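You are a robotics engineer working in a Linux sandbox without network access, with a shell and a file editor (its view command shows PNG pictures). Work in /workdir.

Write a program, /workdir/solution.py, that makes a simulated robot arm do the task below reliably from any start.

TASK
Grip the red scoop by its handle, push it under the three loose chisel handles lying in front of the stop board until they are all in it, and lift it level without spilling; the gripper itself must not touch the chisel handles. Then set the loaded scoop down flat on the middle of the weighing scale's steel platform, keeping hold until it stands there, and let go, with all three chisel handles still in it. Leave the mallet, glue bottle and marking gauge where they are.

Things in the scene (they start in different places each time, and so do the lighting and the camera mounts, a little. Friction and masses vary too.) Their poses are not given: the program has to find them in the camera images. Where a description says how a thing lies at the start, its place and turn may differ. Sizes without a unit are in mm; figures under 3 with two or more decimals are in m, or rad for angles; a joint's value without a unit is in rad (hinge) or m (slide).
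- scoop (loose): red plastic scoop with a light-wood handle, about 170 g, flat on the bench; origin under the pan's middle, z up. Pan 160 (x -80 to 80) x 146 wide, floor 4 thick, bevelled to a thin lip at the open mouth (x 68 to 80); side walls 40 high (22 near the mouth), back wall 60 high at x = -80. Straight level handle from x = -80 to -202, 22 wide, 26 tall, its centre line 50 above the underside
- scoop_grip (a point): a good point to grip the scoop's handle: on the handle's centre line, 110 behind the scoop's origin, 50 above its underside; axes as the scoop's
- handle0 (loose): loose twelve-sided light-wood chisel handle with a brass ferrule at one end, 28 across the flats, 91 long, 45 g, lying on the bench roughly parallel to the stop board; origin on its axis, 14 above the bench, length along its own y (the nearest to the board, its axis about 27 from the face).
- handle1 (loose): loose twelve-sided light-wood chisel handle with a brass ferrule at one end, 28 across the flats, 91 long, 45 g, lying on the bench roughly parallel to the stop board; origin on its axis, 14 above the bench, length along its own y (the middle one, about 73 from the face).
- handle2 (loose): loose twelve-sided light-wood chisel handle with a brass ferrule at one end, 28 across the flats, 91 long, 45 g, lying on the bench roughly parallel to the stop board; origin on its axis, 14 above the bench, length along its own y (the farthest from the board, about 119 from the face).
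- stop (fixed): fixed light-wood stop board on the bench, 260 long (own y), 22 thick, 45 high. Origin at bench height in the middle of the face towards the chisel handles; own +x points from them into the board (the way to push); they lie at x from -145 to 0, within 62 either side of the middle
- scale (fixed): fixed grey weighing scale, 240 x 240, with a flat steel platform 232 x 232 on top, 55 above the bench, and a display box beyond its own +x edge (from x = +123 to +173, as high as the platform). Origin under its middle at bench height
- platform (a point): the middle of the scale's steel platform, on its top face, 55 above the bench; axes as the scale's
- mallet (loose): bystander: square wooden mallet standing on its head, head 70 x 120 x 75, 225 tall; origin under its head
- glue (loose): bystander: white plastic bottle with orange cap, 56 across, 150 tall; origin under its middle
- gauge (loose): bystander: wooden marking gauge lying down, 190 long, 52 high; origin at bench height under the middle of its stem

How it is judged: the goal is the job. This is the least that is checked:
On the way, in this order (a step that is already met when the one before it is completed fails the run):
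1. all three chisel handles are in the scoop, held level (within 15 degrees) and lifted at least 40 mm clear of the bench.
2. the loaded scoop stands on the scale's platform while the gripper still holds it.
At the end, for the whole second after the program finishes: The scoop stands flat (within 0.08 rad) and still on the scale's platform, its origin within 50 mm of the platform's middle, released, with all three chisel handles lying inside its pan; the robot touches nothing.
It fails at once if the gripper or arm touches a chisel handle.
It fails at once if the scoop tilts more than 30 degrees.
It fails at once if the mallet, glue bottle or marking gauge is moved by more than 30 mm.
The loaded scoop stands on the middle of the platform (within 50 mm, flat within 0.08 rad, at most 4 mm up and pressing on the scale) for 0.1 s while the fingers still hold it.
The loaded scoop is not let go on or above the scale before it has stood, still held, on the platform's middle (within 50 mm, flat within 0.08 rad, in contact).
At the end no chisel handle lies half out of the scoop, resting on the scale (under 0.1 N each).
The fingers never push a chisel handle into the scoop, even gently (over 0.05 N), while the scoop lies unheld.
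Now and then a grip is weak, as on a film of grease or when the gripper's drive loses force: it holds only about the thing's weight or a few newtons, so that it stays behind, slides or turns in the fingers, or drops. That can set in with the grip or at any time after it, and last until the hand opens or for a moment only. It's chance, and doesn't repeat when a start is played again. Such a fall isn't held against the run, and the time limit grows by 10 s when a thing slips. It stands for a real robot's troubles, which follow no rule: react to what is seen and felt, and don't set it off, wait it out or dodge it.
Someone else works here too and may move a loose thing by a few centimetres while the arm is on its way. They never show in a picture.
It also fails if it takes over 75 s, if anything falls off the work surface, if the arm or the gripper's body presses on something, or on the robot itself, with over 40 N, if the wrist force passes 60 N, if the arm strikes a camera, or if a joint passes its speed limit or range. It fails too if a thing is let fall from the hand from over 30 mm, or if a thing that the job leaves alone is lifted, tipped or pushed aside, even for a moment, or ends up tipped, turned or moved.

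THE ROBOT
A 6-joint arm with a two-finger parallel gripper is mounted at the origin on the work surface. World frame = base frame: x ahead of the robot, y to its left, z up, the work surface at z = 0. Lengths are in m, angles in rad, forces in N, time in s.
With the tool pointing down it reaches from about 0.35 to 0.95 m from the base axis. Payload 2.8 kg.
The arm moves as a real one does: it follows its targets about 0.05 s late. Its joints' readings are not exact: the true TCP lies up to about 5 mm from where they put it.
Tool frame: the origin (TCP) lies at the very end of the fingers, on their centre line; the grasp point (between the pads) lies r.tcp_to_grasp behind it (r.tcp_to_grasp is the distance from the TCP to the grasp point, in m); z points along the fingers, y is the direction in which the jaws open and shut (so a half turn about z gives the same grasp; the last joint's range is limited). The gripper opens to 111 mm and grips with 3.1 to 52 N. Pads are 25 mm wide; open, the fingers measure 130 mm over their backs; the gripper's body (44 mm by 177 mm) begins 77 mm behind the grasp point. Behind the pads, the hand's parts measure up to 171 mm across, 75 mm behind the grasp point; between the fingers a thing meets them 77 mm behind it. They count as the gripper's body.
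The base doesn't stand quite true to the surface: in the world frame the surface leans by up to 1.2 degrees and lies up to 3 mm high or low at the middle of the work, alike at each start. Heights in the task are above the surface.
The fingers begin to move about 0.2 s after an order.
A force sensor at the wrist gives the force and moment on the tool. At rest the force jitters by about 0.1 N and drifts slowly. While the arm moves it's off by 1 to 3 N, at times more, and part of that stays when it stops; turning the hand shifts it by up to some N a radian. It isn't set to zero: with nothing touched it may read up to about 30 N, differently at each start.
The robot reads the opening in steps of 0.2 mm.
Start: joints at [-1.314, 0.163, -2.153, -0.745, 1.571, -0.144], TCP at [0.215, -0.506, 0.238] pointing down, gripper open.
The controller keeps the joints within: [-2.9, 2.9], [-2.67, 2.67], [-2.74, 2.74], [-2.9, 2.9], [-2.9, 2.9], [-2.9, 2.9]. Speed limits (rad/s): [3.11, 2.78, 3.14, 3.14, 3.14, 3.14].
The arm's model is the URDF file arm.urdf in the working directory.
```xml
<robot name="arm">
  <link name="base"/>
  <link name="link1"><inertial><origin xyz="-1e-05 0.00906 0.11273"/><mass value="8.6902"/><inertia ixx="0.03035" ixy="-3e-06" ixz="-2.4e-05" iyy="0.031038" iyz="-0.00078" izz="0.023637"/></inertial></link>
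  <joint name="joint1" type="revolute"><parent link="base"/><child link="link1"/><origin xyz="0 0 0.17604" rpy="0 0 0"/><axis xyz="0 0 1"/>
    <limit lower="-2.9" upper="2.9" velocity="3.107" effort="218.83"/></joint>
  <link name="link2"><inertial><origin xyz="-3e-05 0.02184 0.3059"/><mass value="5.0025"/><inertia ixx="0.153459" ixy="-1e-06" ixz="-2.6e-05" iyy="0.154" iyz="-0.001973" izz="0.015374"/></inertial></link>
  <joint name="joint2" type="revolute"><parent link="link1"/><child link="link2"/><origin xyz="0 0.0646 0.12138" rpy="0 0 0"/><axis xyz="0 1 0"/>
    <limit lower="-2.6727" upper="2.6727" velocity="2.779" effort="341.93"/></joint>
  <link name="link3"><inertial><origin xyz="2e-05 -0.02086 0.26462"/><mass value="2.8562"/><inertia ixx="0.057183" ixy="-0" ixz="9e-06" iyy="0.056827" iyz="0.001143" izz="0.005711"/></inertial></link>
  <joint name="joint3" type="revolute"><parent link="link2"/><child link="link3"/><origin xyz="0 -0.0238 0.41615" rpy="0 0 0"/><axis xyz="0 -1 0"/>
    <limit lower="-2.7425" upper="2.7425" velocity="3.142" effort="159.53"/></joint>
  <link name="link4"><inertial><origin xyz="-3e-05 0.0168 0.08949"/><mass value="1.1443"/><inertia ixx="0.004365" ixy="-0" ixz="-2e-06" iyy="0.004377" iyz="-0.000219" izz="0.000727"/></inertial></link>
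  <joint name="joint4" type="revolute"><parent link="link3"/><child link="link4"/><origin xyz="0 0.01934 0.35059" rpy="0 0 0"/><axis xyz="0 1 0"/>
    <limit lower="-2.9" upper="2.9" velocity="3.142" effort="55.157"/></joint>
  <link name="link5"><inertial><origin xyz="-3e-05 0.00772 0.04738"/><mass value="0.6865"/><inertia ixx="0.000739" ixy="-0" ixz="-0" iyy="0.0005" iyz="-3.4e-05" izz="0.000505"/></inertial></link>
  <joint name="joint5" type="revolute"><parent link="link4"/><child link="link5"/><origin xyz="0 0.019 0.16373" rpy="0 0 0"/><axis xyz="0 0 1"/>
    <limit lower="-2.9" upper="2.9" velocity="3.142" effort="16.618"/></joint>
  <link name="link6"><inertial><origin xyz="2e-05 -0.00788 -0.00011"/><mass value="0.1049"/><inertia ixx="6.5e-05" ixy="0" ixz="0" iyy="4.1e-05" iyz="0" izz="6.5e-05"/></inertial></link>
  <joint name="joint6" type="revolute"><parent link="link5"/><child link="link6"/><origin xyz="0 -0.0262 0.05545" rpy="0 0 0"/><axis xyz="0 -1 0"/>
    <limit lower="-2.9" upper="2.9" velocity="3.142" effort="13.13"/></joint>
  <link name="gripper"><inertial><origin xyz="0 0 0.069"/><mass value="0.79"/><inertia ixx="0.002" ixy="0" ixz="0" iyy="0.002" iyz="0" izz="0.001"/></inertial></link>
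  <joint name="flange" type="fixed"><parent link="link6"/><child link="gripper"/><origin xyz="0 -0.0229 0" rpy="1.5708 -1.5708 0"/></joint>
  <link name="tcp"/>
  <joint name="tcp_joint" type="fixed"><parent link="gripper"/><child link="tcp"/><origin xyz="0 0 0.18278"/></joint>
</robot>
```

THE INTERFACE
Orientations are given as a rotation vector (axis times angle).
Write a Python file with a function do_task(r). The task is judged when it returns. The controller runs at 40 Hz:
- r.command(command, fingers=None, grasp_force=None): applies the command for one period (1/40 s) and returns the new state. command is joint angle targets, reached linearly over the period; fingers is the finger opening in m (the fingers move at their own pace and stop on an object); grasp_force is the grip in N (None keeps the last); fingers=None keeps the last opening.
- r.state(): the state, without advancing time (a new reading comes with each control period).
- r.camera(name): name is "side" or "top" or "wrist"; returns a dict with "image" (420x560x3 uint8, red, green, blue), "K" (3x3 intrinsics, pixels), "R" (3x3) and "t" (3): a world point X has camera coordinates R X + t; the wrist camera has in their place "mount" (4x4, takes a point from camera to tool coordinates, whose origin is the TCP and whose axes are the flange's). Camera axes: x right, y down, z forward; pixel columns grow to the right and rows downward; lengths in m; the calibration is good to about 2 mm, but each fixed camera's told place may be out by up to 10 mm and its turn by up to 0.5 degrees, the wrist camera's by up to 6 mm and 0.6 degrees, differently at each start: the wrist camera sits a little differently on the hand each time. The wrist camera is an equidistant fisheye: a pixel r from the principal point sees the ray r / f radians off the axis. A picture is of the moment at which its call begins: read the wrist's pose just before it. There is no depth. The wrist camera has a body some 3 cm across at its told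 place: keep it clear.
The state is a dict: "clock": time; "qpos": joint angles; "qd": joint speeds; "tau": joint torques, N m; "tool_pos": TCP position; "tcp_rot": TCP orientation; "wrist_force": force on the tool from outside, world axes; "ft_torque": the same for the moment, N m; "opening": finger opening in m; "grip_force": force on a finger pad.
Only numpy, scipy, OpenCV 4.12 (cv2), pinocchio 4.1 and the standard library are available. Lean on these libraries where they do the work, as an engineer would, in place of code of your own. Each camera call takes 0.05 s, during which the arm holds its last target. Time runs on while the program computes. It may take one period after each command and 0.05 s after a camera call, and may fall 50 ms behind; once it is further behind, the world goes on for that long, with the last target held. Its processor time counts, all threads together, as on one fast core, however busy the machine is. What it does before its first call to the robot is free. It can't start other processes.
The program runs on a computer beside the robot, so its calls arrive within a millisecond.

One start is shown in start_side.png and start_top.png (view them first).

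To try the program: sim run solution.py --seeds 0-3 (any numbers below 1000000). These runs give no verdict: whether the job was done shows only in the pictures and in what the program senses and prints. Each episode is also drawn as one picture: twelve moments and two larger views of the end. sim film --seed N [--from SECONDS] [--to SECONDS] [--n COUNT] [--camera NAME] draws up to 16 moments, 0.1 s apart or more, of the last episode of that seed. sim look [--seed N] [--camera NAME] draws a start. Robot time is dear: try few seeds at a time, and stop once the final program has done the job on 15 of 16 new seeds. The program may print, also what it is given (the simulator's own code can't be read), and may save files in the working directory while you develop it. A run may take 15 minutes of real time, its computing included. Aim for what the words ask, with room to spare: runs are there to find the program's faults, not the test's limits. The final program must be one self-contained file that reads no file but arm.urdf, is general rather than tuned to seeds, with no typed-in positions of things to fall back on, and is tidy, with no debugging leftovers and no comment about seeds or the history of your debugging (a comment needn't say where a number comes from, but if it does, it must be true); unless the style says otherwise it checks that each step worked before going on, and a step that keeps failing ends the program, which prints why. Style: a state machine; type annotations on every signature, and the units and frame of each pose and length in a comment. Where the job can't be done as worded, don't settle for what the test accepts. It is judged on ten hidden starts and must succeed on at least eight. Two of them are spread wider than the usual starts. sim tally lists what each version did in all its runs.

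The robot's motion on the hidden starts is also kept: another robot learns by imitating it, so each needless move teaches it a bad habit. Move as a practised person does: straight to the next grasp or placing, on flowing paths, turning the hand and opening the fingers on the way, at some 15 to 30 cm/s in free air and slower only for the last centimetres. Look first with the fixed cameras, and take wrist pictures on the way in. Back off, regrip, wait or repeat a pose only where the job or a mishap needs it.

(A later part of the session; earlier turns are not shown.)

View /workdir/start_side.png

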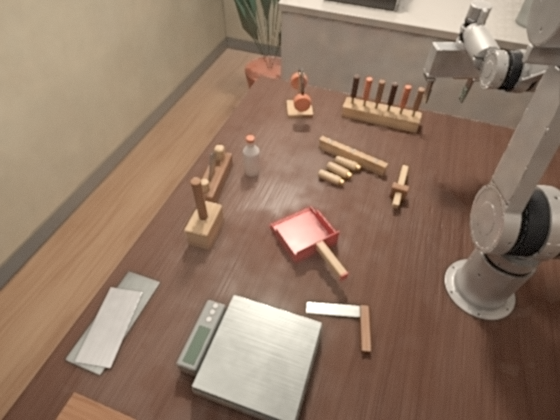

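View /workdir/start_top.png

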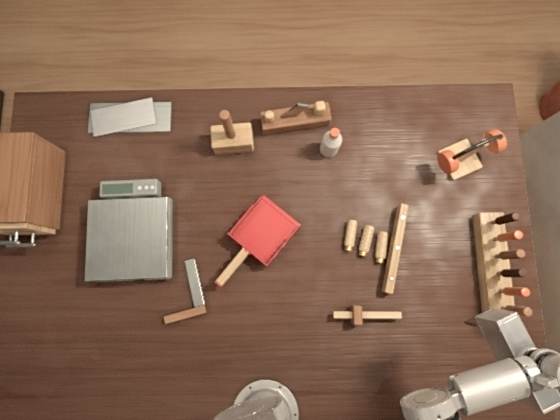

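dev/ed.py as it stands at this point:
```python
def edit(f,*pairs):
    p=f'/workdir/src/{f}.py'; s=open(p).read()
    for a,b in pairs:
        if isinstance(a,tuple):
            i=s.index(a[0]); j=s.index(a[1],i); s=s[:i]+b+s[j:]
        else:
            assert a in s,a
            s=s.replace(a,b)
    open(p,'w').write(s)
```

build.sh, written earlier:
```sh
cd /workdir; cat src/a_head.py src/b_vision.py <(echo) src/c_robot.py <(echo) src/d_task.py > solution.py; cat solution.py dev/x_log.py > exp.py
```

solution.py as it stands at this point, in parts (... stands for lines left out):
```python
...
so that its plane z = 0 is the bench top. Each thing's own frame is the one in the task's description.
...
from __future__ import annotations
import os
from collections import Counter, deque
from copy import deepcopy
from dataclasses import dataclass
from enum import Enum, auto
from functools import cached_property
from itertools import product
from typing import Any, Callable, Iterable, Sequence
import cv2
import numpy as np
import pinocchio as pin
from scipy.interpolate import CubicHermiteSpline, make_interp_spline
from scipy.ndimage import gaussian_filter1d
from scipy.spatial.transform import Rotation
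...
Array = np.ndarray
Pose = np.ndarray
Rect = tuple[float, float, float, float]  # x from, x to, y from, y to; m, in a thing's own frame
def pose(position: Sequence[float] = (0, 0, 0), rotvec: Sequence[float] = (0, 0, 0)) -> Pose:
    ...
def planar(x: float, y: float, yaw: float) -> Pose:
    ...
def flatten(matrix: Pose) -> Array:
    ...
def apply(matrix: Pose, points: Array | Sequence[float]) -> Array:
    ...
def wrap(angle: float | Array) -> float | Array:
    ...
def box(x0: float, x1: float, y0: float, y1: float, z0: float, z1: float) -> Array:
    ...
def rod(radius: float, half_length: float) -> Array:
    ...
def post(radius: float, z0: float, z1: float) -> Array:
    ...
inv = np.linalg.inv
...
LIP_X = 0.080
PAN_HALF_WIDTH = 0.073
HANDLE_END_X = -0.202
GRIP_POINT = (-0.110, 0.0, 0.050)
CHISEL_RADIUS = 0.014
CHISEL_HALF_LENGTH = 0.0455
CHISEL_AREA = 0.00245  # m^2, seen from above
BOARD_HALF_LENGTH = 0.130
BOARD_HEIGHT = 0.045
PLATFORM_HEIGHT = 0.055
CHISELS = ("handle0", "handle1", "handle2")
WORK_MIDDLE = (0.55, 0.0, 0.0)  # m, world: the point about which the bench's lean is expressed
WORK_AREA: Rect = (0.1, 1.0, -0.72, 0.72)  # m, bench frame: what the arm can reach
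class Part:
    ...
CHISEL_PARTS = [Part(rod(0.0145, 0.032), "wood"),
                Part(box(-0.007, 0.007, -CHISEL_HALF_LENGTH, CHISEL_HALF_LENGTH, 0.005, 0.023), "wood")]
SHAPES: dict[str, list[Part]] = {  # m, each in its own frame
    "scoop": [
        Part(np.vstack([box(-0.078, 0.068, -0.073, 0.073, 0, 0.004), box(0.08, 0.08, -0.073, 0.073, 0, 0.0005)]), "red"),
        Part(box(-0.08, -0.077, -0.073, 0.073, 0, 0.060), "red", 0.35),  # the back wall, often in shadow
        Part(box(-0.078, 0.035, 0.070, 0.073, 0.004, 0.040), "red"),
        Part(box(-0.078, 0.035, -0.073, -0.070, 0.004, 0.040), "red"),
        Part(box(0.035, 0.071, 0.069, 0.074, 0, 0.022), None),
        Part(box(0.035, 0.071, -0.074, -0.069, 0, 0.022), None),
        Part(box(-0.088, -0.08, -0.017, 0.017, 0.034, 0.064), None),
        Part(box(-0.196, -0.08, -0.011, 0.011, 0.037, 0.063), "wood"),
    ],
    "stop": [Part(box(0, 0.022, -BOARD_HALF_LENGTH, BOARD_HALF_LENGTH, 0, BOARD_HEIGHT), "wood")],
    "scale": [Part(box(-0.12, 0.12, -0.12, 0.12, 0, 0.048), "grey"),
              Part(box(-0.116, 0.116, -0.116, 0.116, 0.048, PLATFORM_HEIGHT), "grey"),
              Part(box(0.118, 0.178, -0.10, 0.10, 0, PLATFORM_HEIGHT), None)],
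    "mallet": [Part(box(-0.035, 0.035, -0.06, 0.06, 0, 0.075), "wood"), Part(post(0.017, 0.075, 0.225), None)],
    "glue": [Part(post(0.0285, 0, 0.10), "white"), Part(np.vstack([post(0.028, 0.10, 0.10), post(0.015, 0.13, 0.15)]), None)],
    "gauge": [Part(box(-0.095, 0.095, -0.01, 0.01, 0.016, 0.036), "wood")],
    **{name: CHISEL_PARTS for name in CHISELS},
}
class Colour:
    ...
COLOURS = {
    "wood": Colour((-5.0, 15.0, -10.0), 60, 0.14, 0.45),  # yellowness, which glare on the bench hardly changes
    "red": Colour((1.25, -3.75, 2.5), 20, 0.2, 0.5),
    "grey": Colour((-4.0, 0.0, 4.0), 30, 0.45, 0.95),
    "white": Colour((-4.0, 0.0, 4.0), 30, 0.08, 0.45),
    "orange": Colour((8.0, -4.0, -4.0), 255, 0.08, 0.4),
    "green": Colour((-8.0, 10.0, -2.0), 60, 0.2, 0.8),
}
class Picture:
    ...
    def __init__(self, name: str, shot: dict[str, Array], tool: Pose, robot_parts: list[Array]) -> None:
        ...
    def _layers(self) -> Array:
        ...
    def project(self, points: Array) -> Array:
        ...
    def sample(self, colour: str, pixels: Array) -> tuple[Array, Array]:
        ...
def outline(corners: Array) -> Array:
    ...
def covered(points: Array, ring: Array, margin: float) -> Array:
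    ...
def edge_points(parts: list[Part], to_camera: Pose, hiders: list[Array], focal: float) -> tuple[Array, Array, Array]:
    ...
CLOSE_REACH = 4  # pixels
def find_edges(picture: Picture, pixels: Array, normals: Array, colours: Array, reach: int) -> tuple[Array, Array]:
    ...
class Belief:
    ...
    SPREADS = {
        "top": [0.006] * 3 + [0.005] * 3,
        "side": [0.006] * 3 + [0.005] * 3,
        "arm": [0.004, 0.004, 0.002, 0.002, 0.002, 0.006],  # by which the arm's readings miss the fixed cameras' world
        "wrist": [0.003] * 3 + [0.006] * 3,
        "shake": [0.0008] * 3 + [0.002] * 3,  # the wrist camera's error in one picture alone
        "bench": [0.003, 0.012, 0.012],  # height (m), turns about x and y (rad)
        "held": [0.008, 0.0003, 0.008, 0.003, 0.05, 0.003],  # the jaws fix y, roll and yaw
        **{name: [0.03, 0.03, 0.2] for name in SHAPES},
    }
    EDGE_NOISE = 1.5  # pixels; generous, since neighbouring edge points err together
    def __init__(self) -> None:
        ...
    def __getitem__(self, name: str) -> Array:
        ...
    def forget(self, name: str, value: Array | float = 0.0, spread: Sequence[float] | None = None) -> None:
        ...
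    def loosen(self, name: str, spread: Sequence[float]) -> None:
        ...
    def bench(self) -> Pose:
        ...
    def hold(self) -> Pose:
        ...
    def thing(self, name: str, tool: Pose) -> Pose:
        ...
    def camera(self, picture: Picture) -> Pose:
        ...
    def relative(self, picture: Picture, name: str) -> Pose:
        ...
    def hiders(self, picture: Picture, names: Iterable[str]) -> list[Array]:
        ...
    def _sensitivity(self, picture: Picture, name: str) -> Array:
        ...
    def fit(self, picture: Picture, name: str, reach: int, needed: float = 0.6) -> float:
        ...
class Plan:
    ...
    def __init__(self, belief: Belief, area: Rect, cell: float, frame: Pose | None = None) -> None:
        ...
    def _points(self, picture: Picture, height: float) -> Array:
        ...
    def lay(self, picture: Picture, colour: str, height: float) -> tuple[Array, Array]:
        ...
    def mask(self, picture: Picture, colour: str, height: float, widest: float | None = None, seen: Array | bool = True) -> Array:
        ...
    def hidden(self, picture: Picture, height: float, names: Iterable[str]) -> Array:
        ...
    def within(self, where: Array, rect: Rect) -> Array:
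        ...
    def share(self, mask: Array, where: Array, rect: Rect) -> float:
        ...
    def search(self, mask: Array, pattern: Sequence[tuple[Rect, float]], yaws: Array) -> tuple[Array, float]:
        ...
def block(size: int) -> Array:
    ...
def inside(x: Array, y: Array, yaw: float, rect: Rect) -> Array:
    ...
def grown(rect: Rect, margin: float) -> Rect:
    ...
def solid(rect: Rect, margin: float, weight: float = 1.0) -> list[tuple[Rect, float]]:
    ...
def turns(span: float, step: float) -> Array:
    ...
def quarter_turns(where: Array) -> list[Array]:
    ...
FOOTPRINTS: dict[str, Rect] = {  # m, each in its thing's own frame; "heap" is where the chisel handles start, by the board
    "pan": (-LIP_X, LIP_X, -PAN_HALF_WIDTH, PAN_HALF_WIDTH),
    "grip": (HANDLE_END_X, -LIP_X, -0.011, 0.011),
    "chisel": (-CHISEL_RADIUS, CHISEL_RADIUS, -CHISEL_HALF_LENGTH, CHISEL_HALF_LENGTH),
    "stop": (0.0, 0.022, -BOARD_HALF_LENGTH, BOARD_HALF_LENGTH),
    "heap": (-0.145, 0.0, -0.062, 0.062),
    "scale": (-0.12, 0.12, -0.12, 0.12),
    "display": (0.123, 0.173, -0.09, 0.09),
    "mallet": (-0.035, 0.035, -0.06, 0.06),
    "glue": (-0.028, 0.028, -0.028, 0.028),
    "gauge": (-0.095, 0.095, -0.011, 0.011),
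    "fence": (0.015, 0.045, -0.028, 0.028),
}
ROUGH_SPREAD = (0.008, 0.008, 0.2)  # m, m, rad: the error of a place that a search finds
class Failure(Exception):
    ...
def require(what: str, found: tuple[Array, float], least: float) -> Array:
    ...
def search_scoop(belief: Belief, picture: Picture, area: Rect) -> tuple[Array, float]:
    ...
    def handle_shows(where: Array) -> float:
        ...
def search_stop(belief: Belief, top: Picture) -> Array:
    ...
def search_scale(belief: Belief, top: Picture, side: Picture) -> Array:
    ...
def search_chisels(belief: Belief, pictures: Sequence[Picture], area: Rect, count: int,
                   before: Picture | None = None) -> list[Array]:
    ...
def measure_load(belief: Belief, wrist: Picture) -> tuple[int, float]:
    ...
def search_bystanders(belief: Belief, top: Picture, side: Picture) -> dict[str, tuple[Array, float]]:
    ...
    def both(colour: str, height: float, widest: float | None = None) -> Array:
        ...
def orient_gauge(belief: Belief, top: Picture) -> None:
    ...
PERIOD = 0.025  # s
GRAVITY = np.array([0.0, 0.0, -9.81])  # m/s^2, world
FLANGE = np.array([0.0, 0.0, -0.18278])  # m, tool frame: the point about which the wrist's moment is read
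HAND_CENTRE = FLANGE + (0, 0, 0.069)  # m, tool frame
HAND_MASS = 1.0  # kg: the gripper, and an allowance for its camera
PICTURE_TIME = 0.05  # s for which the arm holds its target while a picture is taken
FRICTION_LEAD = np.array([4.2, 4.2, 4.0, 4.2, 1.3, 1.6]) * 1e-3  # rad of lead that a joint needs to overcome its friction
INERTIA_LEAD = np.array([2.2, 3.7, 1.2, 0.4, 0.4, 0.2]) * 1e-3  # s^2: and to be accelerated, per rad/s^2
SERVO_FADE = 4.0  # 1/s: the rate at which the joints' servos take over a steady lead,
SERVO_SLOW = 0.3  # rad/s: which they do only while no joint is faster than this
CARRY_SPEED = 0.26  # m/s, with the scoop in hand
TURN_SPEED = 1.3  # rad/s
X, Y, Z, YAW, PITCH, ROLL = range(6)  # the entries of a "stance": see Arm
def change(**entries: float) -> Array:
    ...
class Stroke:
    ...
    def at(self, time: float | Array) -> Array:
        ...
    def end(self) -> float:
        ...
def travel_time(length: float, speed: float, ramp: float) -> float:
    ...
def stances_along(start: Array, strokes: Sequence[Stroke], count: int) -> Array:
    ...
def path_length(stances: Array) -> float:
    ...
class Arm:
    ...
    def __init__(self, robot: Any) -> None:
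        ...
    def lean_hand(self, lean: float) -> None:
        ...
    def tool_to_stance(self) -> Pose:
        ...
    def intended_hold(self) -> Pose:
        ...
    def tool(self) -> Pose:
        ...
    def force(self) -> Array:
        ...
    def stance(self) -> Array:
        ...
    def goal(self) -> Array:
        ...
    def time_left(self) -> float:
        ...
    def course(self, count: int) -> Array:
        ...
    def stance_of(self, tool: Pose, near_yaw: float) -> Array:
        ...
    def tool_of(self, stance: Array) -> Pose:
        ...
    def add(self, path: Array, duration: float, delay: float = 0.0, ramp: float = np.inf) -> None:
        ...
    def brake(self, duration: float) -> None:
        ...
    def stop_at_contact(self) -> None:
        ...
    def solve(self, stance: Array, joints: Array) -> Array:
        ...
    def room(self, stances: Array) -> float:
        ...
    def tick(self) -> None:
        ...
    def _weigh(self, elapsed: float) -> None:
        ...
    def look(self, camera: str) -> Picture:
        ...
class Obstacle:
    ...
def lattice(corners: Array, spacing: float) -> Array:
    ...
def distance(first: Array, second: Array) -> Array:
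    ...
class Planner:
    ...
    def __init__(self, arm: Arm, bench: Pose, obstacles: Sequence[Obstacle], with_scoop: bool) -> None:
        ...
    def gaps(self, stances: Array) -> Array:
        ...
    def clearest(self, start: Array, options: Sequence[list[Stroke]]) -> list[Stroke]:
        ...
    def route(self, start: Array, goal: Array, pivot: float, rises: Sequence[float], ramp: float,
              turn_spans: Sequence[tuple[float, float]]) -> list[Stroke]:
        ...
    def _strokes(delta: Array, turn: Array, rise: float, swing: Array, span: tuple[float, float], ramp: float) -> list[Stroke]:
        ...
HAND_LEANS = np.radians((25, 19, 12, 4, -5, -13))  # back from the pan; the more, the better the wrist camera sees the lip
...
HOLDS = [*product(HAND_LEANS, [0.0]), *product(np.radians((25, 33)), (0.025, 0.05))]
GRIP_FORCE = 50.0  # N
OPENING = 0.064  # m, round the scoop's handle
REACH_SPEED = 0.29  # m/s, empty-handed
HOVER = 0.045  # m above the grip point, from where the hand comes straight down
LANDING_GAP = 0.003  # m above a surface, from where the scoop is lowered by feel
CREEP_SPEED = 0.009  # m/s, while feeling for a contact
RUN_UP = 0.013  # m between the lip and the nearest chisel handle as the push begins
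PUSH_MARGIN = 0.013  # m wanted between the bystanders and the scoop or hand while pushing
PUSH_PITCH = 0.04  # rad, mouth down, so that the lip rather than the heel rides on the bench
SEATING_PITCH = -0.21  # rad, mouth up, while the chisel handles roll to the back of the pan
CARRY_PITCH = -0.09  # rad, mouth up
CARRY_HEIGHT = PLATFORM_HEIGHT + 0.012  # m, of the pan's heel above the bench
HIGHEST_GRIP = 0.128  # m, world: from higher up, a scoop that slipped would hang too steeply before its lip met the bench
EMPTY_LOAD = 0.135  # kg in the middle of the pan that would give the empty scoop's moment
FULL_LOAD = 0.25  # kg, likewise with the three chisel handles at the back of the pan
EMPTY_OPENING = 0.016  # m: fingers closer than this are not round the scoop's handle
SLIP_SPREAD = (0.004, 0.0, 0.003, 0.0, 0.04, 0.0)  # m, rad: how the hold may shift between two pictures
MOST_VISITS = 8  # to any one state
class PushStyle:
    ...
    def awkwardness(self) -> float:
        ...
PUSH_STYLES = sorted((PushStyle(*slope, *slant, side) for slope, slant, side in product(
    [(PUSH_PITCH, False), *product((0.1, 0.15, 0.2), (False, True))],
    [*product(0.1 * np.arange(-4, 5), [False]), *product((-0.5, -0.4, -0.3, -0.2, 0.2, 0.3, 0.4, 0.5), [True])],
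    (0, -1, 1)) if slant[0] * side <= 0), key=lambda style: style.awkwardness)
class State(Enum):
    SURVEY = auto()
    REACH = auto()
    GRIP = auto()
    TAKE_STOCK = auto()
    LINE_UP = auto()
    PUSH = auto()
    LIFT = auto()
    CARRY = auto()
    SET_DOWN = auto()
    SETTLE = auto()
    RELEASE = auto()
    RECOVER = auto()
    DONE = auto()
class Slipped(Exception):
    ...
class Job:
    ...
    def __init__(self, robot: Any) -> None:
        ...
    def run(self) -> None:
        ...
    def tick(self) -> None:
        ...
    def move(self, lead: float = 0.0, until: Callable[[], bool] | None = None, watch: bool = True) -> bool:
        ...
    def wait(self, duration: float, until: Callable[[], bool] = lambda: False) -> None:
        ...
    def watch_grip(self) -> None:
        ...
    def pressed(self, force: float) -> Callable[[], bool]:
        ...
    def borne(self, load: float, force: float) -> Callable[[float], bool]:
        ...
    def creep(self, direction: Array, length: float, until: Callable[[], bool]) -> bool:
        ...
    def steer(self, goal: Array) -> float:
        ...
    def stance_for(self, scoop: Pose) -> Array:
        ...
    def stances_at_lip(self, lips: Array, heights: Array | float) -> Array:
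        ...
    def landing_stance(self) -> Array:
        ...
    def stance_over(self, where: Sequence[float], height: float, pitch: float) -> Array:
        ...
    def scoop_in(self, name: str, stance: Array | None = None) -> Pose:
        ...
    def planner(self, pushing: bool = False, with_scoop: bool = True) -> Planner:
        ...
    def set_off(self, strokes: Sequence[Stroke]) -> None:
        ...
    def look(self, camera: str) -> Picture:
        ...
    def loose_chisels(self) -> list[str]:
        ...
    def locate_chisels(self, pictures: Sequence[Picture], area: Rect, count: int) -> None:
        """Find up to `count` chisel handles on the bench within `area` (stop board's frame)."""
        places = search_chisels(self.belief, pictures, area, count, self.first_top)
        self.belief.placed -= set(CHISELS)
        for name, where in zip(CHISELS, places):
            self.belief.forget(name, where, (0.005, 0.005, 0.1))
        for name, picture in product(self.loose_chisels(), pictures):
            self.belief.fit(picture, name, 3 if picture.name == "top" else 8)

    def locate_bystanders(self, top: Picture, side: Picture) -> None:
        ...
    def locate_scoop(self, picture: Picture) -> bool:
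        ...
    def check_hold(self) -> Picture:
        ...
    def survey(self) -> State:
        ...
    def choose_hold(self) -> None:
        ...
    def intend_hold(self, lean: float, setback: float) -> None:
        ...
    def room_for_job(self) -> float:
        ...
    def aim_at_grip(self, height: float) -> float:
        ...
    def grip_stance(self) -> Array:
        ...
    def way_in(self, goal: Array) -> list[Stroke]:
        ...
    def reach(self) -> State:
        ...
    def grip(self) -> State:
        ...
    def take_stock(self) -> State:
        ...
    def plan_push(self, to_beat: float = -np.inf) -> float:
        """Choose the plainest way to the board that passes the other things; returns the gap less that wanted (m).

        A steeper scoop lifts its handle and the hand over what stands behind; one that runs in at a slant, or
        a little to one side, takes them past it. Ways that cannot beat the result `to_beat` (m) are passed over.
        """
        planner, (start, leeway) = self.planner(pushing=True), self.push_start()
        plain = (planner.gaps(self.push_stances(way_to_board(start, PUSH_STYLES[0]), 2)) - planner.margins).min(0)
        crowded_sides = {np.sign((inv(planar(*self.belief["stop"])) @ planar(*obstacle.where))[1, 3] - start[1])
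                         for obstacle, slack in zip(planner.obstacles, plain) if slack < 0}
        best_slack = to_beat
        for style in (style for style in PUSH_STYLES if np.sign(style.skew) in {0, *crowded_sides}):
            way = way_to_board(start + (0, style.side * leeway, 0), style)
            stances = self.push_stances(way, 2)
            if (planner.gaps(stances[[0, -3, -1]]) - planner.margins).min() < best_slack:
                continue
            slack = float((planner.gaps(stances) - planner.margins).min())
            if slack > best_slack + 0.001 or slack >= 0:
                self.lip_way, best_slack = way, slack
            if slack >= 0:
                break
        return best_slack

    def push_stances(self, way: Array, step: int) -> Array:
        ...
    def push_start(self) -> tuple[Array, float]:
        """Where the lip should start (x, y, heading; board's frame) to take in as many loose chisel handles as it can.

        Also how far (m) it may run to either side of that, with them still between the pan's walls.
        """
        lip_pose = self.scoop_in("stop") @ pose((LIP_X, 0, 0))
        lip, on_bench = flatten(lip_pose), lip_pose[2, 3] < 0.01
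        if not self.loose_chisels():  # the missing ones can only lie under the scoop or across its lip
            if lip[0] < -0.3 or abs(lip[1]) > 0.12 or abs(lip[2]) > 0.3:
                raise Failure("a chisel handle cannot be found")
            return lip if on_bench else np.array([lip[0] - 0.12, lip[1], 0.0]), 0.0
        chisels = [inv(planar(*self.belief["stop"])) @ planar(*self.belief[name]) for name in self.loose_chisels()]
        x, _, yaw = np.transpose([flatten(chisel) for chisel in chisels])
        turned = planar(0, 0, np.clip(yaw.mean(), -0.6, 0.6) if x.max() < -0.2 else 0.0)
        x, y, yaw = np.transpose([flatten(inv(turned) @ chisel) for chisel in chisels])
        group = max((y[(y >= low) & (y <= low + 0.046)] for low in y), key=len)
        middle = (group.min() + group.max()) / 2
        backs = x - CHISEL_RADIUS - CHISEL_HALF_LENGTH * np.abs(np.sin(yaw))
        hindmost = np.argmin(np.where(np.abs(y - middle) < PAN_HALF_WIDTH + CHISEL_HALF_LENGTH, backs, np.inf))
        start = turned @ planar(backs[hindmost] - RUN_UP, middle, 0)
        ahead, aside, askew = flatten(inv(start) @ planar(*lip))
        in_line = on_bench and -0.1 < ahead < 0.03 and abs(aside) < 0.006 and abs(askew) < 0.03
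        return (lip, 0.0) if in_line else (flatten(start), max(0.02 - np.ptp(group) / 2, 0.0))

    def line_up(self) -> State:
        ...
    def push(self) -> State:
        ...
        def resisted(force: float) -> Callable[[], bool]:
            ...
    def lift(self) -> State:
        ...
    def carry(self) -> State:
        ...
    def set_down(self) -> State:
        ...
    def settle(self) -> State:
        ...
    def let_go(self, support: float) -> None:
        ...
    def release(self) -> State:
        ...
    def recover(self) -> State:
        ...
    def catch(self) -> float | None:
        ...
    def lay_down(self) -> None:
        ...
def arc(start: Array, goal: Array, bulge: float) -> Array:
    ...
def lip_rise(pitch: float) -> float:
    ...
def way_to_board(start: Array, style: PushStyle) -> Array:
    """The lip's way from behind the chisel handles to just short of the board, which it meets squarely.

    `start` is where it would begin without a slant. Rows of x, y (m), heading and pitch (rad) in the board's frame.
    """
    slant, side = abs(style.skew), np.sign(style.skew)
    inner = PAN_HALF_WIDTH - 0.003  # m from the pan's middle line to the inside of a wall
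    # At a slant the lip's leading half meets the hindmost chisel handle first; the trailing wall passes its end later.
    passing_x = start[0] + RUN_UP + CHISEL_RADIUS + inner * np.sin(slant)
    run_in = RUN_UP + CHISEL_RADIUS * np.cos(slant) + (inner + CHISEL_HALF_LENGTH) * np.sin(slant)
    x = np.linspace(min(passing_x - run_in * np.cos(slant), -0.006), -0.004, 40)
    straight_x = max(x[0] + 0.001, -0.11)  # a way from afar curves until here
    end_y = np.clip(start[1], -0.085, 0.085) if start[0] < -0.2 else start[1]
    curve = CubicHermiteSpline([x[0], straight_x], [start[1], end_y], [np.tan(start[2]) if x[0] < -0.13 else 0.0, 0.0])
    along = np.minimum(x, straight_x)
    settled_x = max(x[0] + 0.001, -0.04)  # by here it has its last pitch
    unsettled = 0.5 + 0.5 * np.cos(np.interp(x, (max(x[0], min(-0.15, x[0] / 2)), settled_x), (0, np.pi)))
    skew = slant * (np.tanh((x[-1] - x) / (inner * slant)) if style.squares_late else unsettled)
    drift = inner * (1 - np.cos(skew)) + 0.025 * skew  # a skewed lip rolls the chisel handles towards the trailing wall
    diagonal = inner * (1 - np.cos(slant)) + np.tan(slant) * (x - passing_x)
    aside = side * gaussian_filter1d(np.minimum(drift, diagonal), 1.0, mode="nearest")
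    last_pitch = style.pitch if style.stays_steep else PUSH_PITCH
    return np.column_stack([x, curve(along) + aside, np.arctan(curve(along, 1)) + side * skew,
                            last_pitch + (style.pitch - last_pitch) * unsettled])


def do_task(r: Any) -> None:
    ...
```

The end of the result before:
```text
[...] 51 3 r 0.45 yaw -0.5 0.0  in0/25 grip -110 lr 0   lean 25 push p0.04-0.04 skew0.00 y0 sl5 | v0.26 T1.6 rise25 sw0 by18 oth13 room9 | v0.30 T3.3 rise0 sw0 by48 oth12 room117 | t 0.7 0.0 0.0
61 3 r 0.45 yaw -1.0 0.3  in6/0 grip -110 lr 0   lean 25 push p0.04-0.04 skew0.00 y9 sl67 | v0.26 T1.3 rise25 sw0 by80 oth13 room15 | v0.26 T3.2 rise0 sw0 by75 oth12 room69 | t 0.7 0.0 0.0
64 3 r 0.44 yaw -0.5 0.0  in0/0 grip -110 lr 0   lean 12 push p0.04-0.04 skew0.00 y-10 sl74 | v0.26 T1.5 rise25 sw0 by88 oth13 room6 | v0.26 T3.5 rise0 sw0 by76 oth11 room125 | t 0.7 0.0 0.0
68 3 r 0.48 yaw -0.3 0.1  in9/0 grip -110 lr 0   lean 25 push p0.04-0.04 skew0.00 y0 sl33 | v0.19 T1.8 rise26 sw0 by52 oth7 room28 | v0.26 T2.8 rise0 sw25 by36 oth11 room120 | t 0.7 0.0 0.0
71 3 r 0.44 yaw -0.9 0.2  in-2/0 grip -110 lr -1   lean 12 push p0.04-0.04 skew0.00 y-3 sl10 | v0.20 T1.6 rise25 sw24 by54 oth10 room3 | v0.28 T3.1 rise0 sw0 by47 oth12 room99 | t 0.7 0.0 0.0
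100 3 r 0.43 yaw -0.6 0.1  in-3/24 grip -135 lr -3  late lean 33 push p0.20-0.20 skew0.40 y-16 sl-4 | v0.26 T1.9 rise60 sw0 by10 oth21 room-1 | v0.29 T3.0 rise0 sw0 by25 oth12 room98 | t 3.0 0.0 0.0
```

```bash
cd /workdir && sim run exp.py --seeds 100,24,0,38
```

```text
seed 100: ran (33.52 s, 1.6 s of it while the program computed)
  peaks (forces smoothed over 0.04 s; joint_speed as a share of its limit): {'wrist_N': 49.86, 'joint_speed': 0.73}
  printed:
    survey@0.0 reach@0.0 grip@4.6 take_stock@5.2 [n=0 front=-0.080 held=[ 0.4 -0.6 -8.7]] line_up@5.2 <lip [-156.6  -36.4    0. ]> push@7.4 <lip [ -1.5 -14.4  -1.2]> lift@9.9 [n=2 front=0.054 held=[ 0.6 -0.2 17.2]] only 2 chisel handles are in the scoop
    take_stock@11.6 [n=2 front=0.054 held=[ 0.7  0.  19.1]] line_up@11.6 12.9 s: the scoop slipped in LINE_UP: its weight came off the hand
    recover@12.9 grip@14.6 take_stock@15.2 [n=2 front=0.054 held=[-0.5  1.2 -4.3]] line_up@15.2 16.2 s: the scoop slipped in LINE_UP: its weight came off the hand
    recover@16.2 grip@17.9 take_stock@18.5 [n=2 front=0.056 held=[-0.7  0.4 -1.1]] line_up@18.5 19.5 s: the scoop slipped in LINE_UP: its weight came off the hand
    recover@19.5 grip@21.2 take_stock@21.8 [n=2 front=0.054 held=[-0.1  0.2 -0.1]] line_up@21.8 22.9 s: the scoop slipped in LINE_UP: it has moved in the fingers
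    recover@22.9 <lip [-12.1 -58.4  15.9]> grip@23.7 take_stock@24.3 [n=2 front=0.066 held=[0.8 0.4 2.1]] line_up@24.3 (no fit wrist/scoop) 25.0 s: the scoop slipped in LINE_UP: it is not where it was held
    recover@25.0 <lip [-15.7 -51.5  15.4]> grip@25.9 take_stock@26.5 [n=2 front=0.066 held=[-0.7  2.8 -0.4]] line_up@26.5 27.4 s: the scoop slipped in LINE_UP: its weight came off the hand
    recover@27.4 <lip [-13.3 -54.9  30.9]> reach@27.9 grip@28.8 take_stock@29.4 [n=2 front=0.066 held=[ 0.2 -0.4 -4.3]] line_up@29.4 30.2 s: the scoop slipped in LINE_UP: its weight came off the hand
    recover@30.2 <lip [-14.1 -52.1  45. ]> reach@30.7 grip@31.6 Stopped: the step TAKE_STOCK keeps failing
    /workdir/data/e_1799224350485809032.pkl bench [ 0.0015 -0.0143 -0.0013]
    min bystander gap 2 in lift; lean 33; way [[-0.01, -0.05, 0.4, 0.04], [-0.0, -0.05, 0.0, 0.04]]
seed 24: ran (6.87 s, 1.8 s of it while the program computed)
  peaks (forces smoothed over 0.04 s; joint_speed as a share of its limit): {'wrist_N': 5.3, 'joint_speed': 0.73}; upsets: ['scoop was moved 35 mm at 3.1 s']
  printed:
    survey@0.0 reach@0.0 grip@4.7 take_stock@5.3 [n=0 front=-0.080 held=[  0.8  -0.6 -23.8]] Stopped: there is no room for the scoop behind the chisel handles
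    /workdir/data/e_1799224186962314842.pkl bench [ 0.0021 -0.0018  0.0006]
seed 0: ran (19.07 s, 0.45 s of it while the program computed)
  peaks (forces smoothed over 0.04 s; joint_speed as a share of its limit): {'wrist_N': 19.67, 'joint_speed': 0.52}
  printed:
    survey@0.0 reach@0.0 grip@3.6 take_stock@4.2 [n=0 front=-0.080 held=[-0.5 -0.3  0.5]] line_up@4.2 5.3 s: the scoop slipped in LINE_UP: the fingers lost their grip
    recover@5.3 <lip [-188.3  -33.3    3.7]> grip@6.5 take_stock@7.1 [n=0 front=-0.080 held=[ 0.1  0.7 -2.6]] line_up@7.1 <lip [-1.566e+02 -1.440e+01  1.000e-01]> push@8.4 <lip [ 0.8 -6.  -1.3]> lift@11.0 [n=3 front=0.010 held=[ 0.4  0.4 10.9]] carry@12.5 (no fit wrist/scale) set_down@15.5 <on [ 0.7 -0.1 55.8]> settle@16.6 [n=3 front=0.014 held=[0.5 0.5 8.4]] release@16.6 [n=3 front=0.010 held=[0.6 0.4 9.4]] DONE
    /workdir/data/e_1799224230520323035.pkl bench [ 0.0013 -0.0064 -0.0007]
    min bystander gap 18 in push; lean 25; way [[-0.16, -0.01, 0.2, 0.04], [-0.0, -0.01, 0.0, 0.04]]
seed 38: ran (15.91 s, 0.48 s of it while the program computed)
  peaks (forces smoothed over 0.04 s; joint_speed as a share of its limit): {'wrist_N': 7.01, 'joint_speed': 0.7}; upsets: ['scoop was moved 34 mm at 2.1 s']
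  printed:
    survey@0.0 reach@0.0 grip@3.7 take_stock@4.3 [n=0 front=-0.080 held=[-0.6 -0.5 -2.7]] line_up@4.3 <lip [-145.    -3.3    0.4]> push@6.1 <lip [ 1.3 -3.  -1.3]> lift@8.4 [n=3 front=0.010 held=[ 1.4 -0.7  3.4]] carry@10.0 (no fit wrist/scale) set_down@12.3 <on [ 0.6 -0.1 55. ]> settle@13.4 [n=3 front=0.008 held=[ 1.4 -0.7  2. ]] release@13.4 [n=3 front=0.006 held=[ 1.4 -0.7  1.8]] DONE
    /workdir/data/e_1799224214262696317.pkl bench [ 0.001  -0.004  -0.0052]
    min bystander gap 59 in lift; lean 25; way [[-0.15, -0.0, 0.0, 0.04], [-0.0, -0.0, 0.0, 0.04]]
seed 0 drawn, picture: /workdir/pics/film_138_0.png
seed 24 drawn, picture: /workdir/pics/film_138_24.png
seed 38 drawn, picture: /workdir/pics/film_138_38.png
seed 100 drawn, picture: /workdir/pics/film_138_100.png
4 run
```

```bash
cd /workdir && sim film --seed 100 --from 7.4 --to 13.4 --n 16 --camera wrist
```

```text
picture: /workdir/pics/part_8_100.png
```

View /workdir/pics/part_8_100.png

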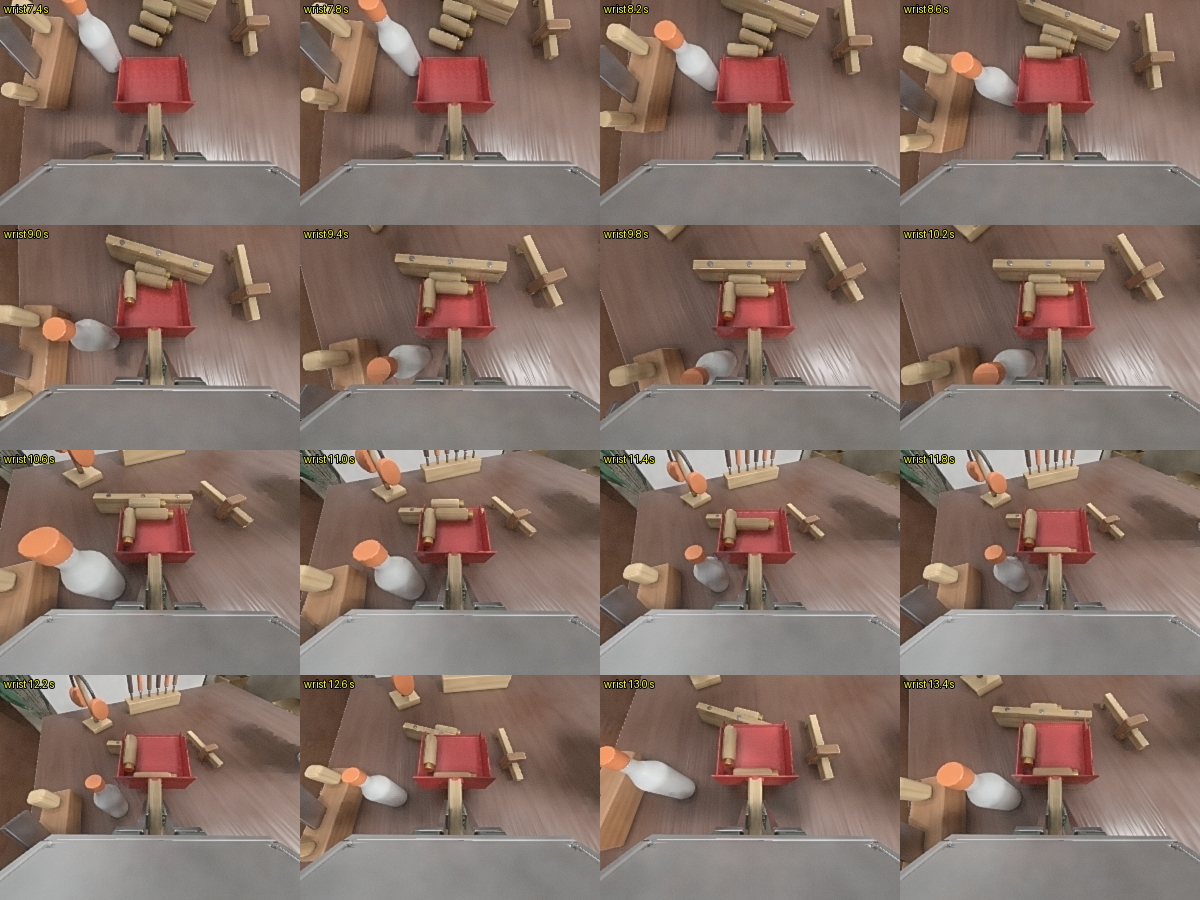

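```bash
cd /workdir && python - <<'E'
import sys
sys.path.insert(0,'dev')
from ed import edit
edit('d_task',('+ 0.025 * skew  #','+ 0.05 * skew  #'),
('''    skew = slant * (np.tanh((x[-1] - x) / (inner * slant)) if style.squares_late else unsettled)
''','''    touching = (x[-1] - x) / inner  # rad: the skew at which the lip's leading corner would be at the board
    skew = slant * np.tanh(touching / slant) if style.squares_late else np.minimum(slant * unsettled, touching)
'''),
('''        turned = planar(0, 0, np.clip(yaw.mean()''','''        if x.max() > 0:
            raise Failure("a chisel handle has fallen beyond the stop board")
        turned = planar(0, 0, np.clip(yaw.mean()'''))
E
bash dev/build.sh;  OMP_NUM_THREADS=1 python dev/t3.py "[0,4,7,24,28,33,41,55,100,114]"
```

```text
0 3 r 0.55 yaw -0.7 0.2  in71/0 grip -110 lr 0   lean 25 push p0.04-0.04 skew0.20 y-7 sl4 | v0.31 T1.6 rise25 sw50 by25 oth15 room51 | v0.32 T3.3 rise0 sw0 by28 oth12 room88 | t 1.3 0.2 0.0
4 3 r 0.51 yaw -0.5 0.1  in37/0 grip -110 lr 0   lean 25 push p0.20-0.04 skew0.10 y4 sl4 | v0.20 T2.0 rise81 sw0 by18 oth13 room45 | v0.30 T3.0 rise0 sw50 by40 oth12 room99 | t 1.2 0.1 0.2
7 3 r 0.60 yaw -0.2 0.0  in81/0 grip -110 lr 0   lean 25 push p0.04-0.04 skew0.10 y-10 sl0 | v0.22 T2.4 rise25 sw0 by27 oth14 room36 | v0.31 T3.5 rise0 sw50 by26 oth11 room113 | t 1.2 0.0 0.1
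24 3 r 0.42 yaw -0.9 0.2  in-10/24 grip -135 lr -10  late lean 33 push p0.20-0.20 skew0.20 y-8 sl-6 | v0.31 T1.7 rise59 sw24 by7 oth9 room-9 | v0.29 T2.8 rise0 sw0 by16 oth12 room98 | t 5.2 0.0 0.0
28 3 r 0.54 yaw -1.0 0.3  in94/0 grip -110 lr 0  late lean 25 push p0.04-0.04 skew0.50 y-12 sl-1 | v0.26 T1.8 rise26 sw0 by41 oth14 room105 | v0.29 T3.5 rise0 sw0 by37 oth12 room96 | t 1.8 0.0 0.0
33 3 r 0.61 yaw -0.6 0.1  in102/0 grip -110 lr 0  late lean 25 push p0.04-0.04 skew0.20 y-16 sl1 | v0.26 T1.9 rise25 sw0 by29 oth19 room57 | v0.31 T3.7 rise1 sw0 by32 oth12 room117 | t 1.1 0.0 0.0
41 3 r 0.53 yaw -0.9 0.1  in70/0 grip -110 lr 0  late lean 25 push p0.04-0.04 skew-0.20 y14 sl15 | v0.26 T1.5 rise27 sw0 by28 oth19 room43 | v0.26 T3.7 rise0 sw0 by39 oth12 room28 | t 0.8 0.0 0.0
55 3 r 0.49 yaw -0.7 0.0  in36/0 grip -160 lr 0  late lean 25 push p0.04-0.04 skew0.40 y-11 sl-1 | v0.26 T1.8 rise26 sw0 by18 oth18 room48 | v0.31 T2.6 rise1 sw24 by29 oth12 room104 | t 6.1 0.0 0.1
100 3 r 0.43 yaw -0.6 0.1  in-3/24 grip -135 lr -3  late lean 33 push p0.20-0.20 skew0.40 y-15 sl-5 | v0.26 T1.9 rise60 sw0 by10 oth21 room-1 | v0.29 T3.0 rise0 sw0 by25 oth12 room98 | t 4.8 0.0 0.0
114 3 r 0.61 yaw -0.7 0.1  in92/0 grip -110 lr 0  late lean 25 push p0.04-0.04 skew-0.30 y8 sl1 | v0.27 T1.5 rise26 sw25 by14 oth9 room47 | v0.24 T3.1 rise0 sw0 by27 oth11 room24 | t 0.9 0.0 0.0
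```

```bash
cd /workdir && python - <<'E'
import sys
sys.path.insert(0,'dev')
from ed import edit
edit('d_task',('''        if x.max() > 0:
            raise Failure("a chisel handle has fallen beyond the stop board")
''',''),
('''        """Find up to `count` chisel handles on the bench within `area` (stop board's frame)."""
        places = search_chisels(self.belief, pictures, area, count, self.first_top)
''','''        """Find up to `count` chisel handles on the bench within `area` (stop board's frame), on this side of the board."""
        places = [where for where in search_chisels(self.belief, pictures, area, count, self.first_top)
                  if (inv(planar(*self.belief["stop"])) @ planar(*where))[0, 3] < 0]
'''),
('if slack > best_slack + 0.001 or slack >= 0:','if slack > best_slack + 0.002 or slack >= 0:'))
E
bash dev/build.sh; sim run exp.py --seeds 100,55,114,41
```

```text
seed 100: ran (24.91 s, 1.83 s of it while the program computed)
  peaks (forces smoothed over 0.04 s; joint_speed as a share of its limit): {'wrist_N': 22.7, 'joint_speed': 0.67}
  printed:
    survey@0.0 reach@0.0 grip@4.5 take_stock@5.1 [n=0 front=-0.080 held=[ 0.4 -0.3 -7.8]] line_up@5.1 <lip [-156.   -34.9    0. ]> push@7.2 <lip [ -3.7 -11.   -0.7]> lift@9.4 [n=2 front=0.066 held=[-1.2  0.  -0.1]] a chisel handle lies at the very lip
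    [n=2 front=0.066 held=[-1.1  0.2  1.2]] only 2 chisel handles are in the scoop
    take_stock@12.1 [n=2 front=0.066 held=[-1.1  0.1 -0.1]] line_up@12.1 <lip [-198.6  -56.5    1.2]> push@13.9 <lip [-49.6 -11.8  -1.2]> the lip was held up short of the board
    take_stock@16.1 [n=1 front=0.066 held=[ -1.3  -0.1 -11.9]] line_up@16.1 18.3 s: the scoop slipped in LINE_UP: its lip did not meet the bench
    recover@18.3 grip@19.6 take_stock@20.2 [n=0 front=-0.080 held=[-0.8  0.5 -4. ]] line_up@20.2 <lip [-129.4  -33.2    0.2]> push@21.7 <lip [-40.8  -5.9  -0.8]> the lip was held up short of the board
    take_stock@23.3 [n=0 front=0.066 held=[-0.6 -0.1 -8. ]] Stopped: there is no room for the scoop behind the chisel handles
    /workdir/data/e_1799224562113673951.pkl bench [ 0.0013 -0.0098 -0.003 ]
    min bystander gap -2 in lift; lean 33; way [[-0.1, -0.0, 0.4, 0.1], [-0.0, 0.02, 0.0, 0.1]]
seed 55: ran (17.54 s, 1.94 s of it while the program computed)
  peaks (forces smoothed over 0.04 s; joint_speed as a share of its limit): {'wrist_N': 5.74, 'joint_speed': 0.7}; upsets: ['scoop was moved 21 mm at 3.5 s']
  printed:
    survey@0.0 reach@0.0 grip@4.9 take_stock@5.5 [n=0 front=-0.080 held=[0.3 0.7 3. ]] line_up@5.5 <lip [-165.6  -32.5    0.9]> push@8.0 <lip [-3.5 -9.4  0.2]> lift@10.3 [n=3 front=0.010 held=[-2.1  1.7 20. ]] carry@11.8 set_down@14.1 <on [ 0.1 -0.6 56.8]> settle@15.1 [n=3 front=0.010 held=[-1.2  2.5 16.5]] release@15.1 [n=3 front=0.008 held=[-1.   2.4 17.2]] DONE
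    /workdir/data/e_1799224500328103502.pkl bench [ 0.0037 -0.006   0.0035]
    min bystander gap 12 in lift; lean 33; way [[-0.17, -0.03, 0.4, 0.04], [-0.0, -0.01, 0.0, 0.04]]
seed 114: ran (17.4 s, 1.18 s of it while the program computed)
  peaks (forces smoothed over 0.04 s; joint_speed as a share of its limit): {'wrist_N': 9.17, 'joint_speed': 0.64}
  printed:
    survey@0.0 reach@0.0 grip@3.9 take_stock@4.5 [n=0 front=-0.080 held=[ 0.2 -0.7 -4.3]] line_up@4.5 <lip [-161.7   25.4   -0. ]> push@6.8 <lip [-0.6  9.8 -1.8]> lift@9.4 [n=3 front=0.058 held=[-0.5 -0.8 -3.9]] carry@10.9 set_down@13.8 <on [ 0.6 -0.2 55.6]> settle@14.9 [n=3 front=0.052 held=[ 0.6 -0.9 -9.6]] release@14.9 [n=3 front=0.050 held=[ 0.6 -1.  -9.4]] DONE
    /workdir/data/e_1799224497125977652.pkl bench [ 0.0008 -0.0081 -0.0021]
    min bystander gap 15 in line_up; lean 25; way [[-0.16, 0.02, -0.3, 0.04], [-0.0, 0.01, 0.0, 0.04]]
seed 41: ran (19.7 s, 0.62 s of it while the program computed)
  peaks (forces smoothed over 0.04 s; joint_speed as a share of its limit): {'wrist_N': 8.63, 'joint_speed': 0.33}; upsets: ['scoop was moved 15 mm at 2.4 s']
  printed:
    survey@0.0 reach@0.0 grip@4.1 take_stock@4.7 [n=0 front=-0.080 held=[0.1 0.3 3.7]] line_up@4.7 5.0 s: the scoop slipped in LINE_UP: the fingers lost their grip
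    recover@5.0 grip@6.0 take_stock@6.7 [n=0 front=-0.080 held=[0.8 1.  0.2]] line_up@6.7 <lip [-158.8   24.3   -1.4]> push@8.8 <lip [-0.3 15.2 -3.4]> lift@11.2 [n=3 front=0.010 held=[ 0.3  1.2 17.5]] carry@12.8 set_down@16.1 <on [ 0.9  0.3 56.2]> settle@17.2 [n=3 front=0.008 held=[ 4.5  3.4 35.1]] release@17.2 [n=3 front=0.008 held=[ 4.5  3.4 34.9]] DONE
    /workdir/data/e_1799224507734211485.pkl bench [ 0.0048 -0.008   0.0009]
    min bystander gap 21 in carry; lean 25; way [[-0.16, 0.02, -0.2, 0.04], [-0.0, 0.01, 0.0, 0.04]]
seed 41 drawn, picture: /workdir/pics/film_142_41.png
seed 55 drawn, picture: /workdir/pics/film_142_55.png
seed 100 drawn, picture: /workdir/pics/film_142_100.png
seed 114 drawn, picture: /workdir/pics/film_142_114.png
4 run
```

```bash
cd /workdir && sim film --seed 100 --from 7.7 --to 9.2 --n 16 --camera wrist;  sim film --seed 114 --from 7.3 --to 8.8 --n 16 --camera wrist; python - <<'E'
import cv2,glob,numpy as np
o=[]
for s in (100,114):
    f=sorted(glob.glob(f'pics/part_*_{s}.png'),key=lambda f:int(f.split('_')[1]))[-1]; im=cv2.imread(f)
    t=[cv2.resize(im[r*225:r*225+125,c*300+85:c*300+225],None,fx=1.7,fy=1.7,interpolation=cv2.INTER_CUBIC) for r in range(4) for c in range(4)]
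    o+=[np.hstack(t[:8]),np.hstack(t[8:])]
cv2.imwrite('pics/b.png',np.vstack(o))
E
```

View /workdir/pics/b.png

```text
picture: /workdir/pics/part_9_100.png
picture: /workdir/pics/part_10_114.png
```

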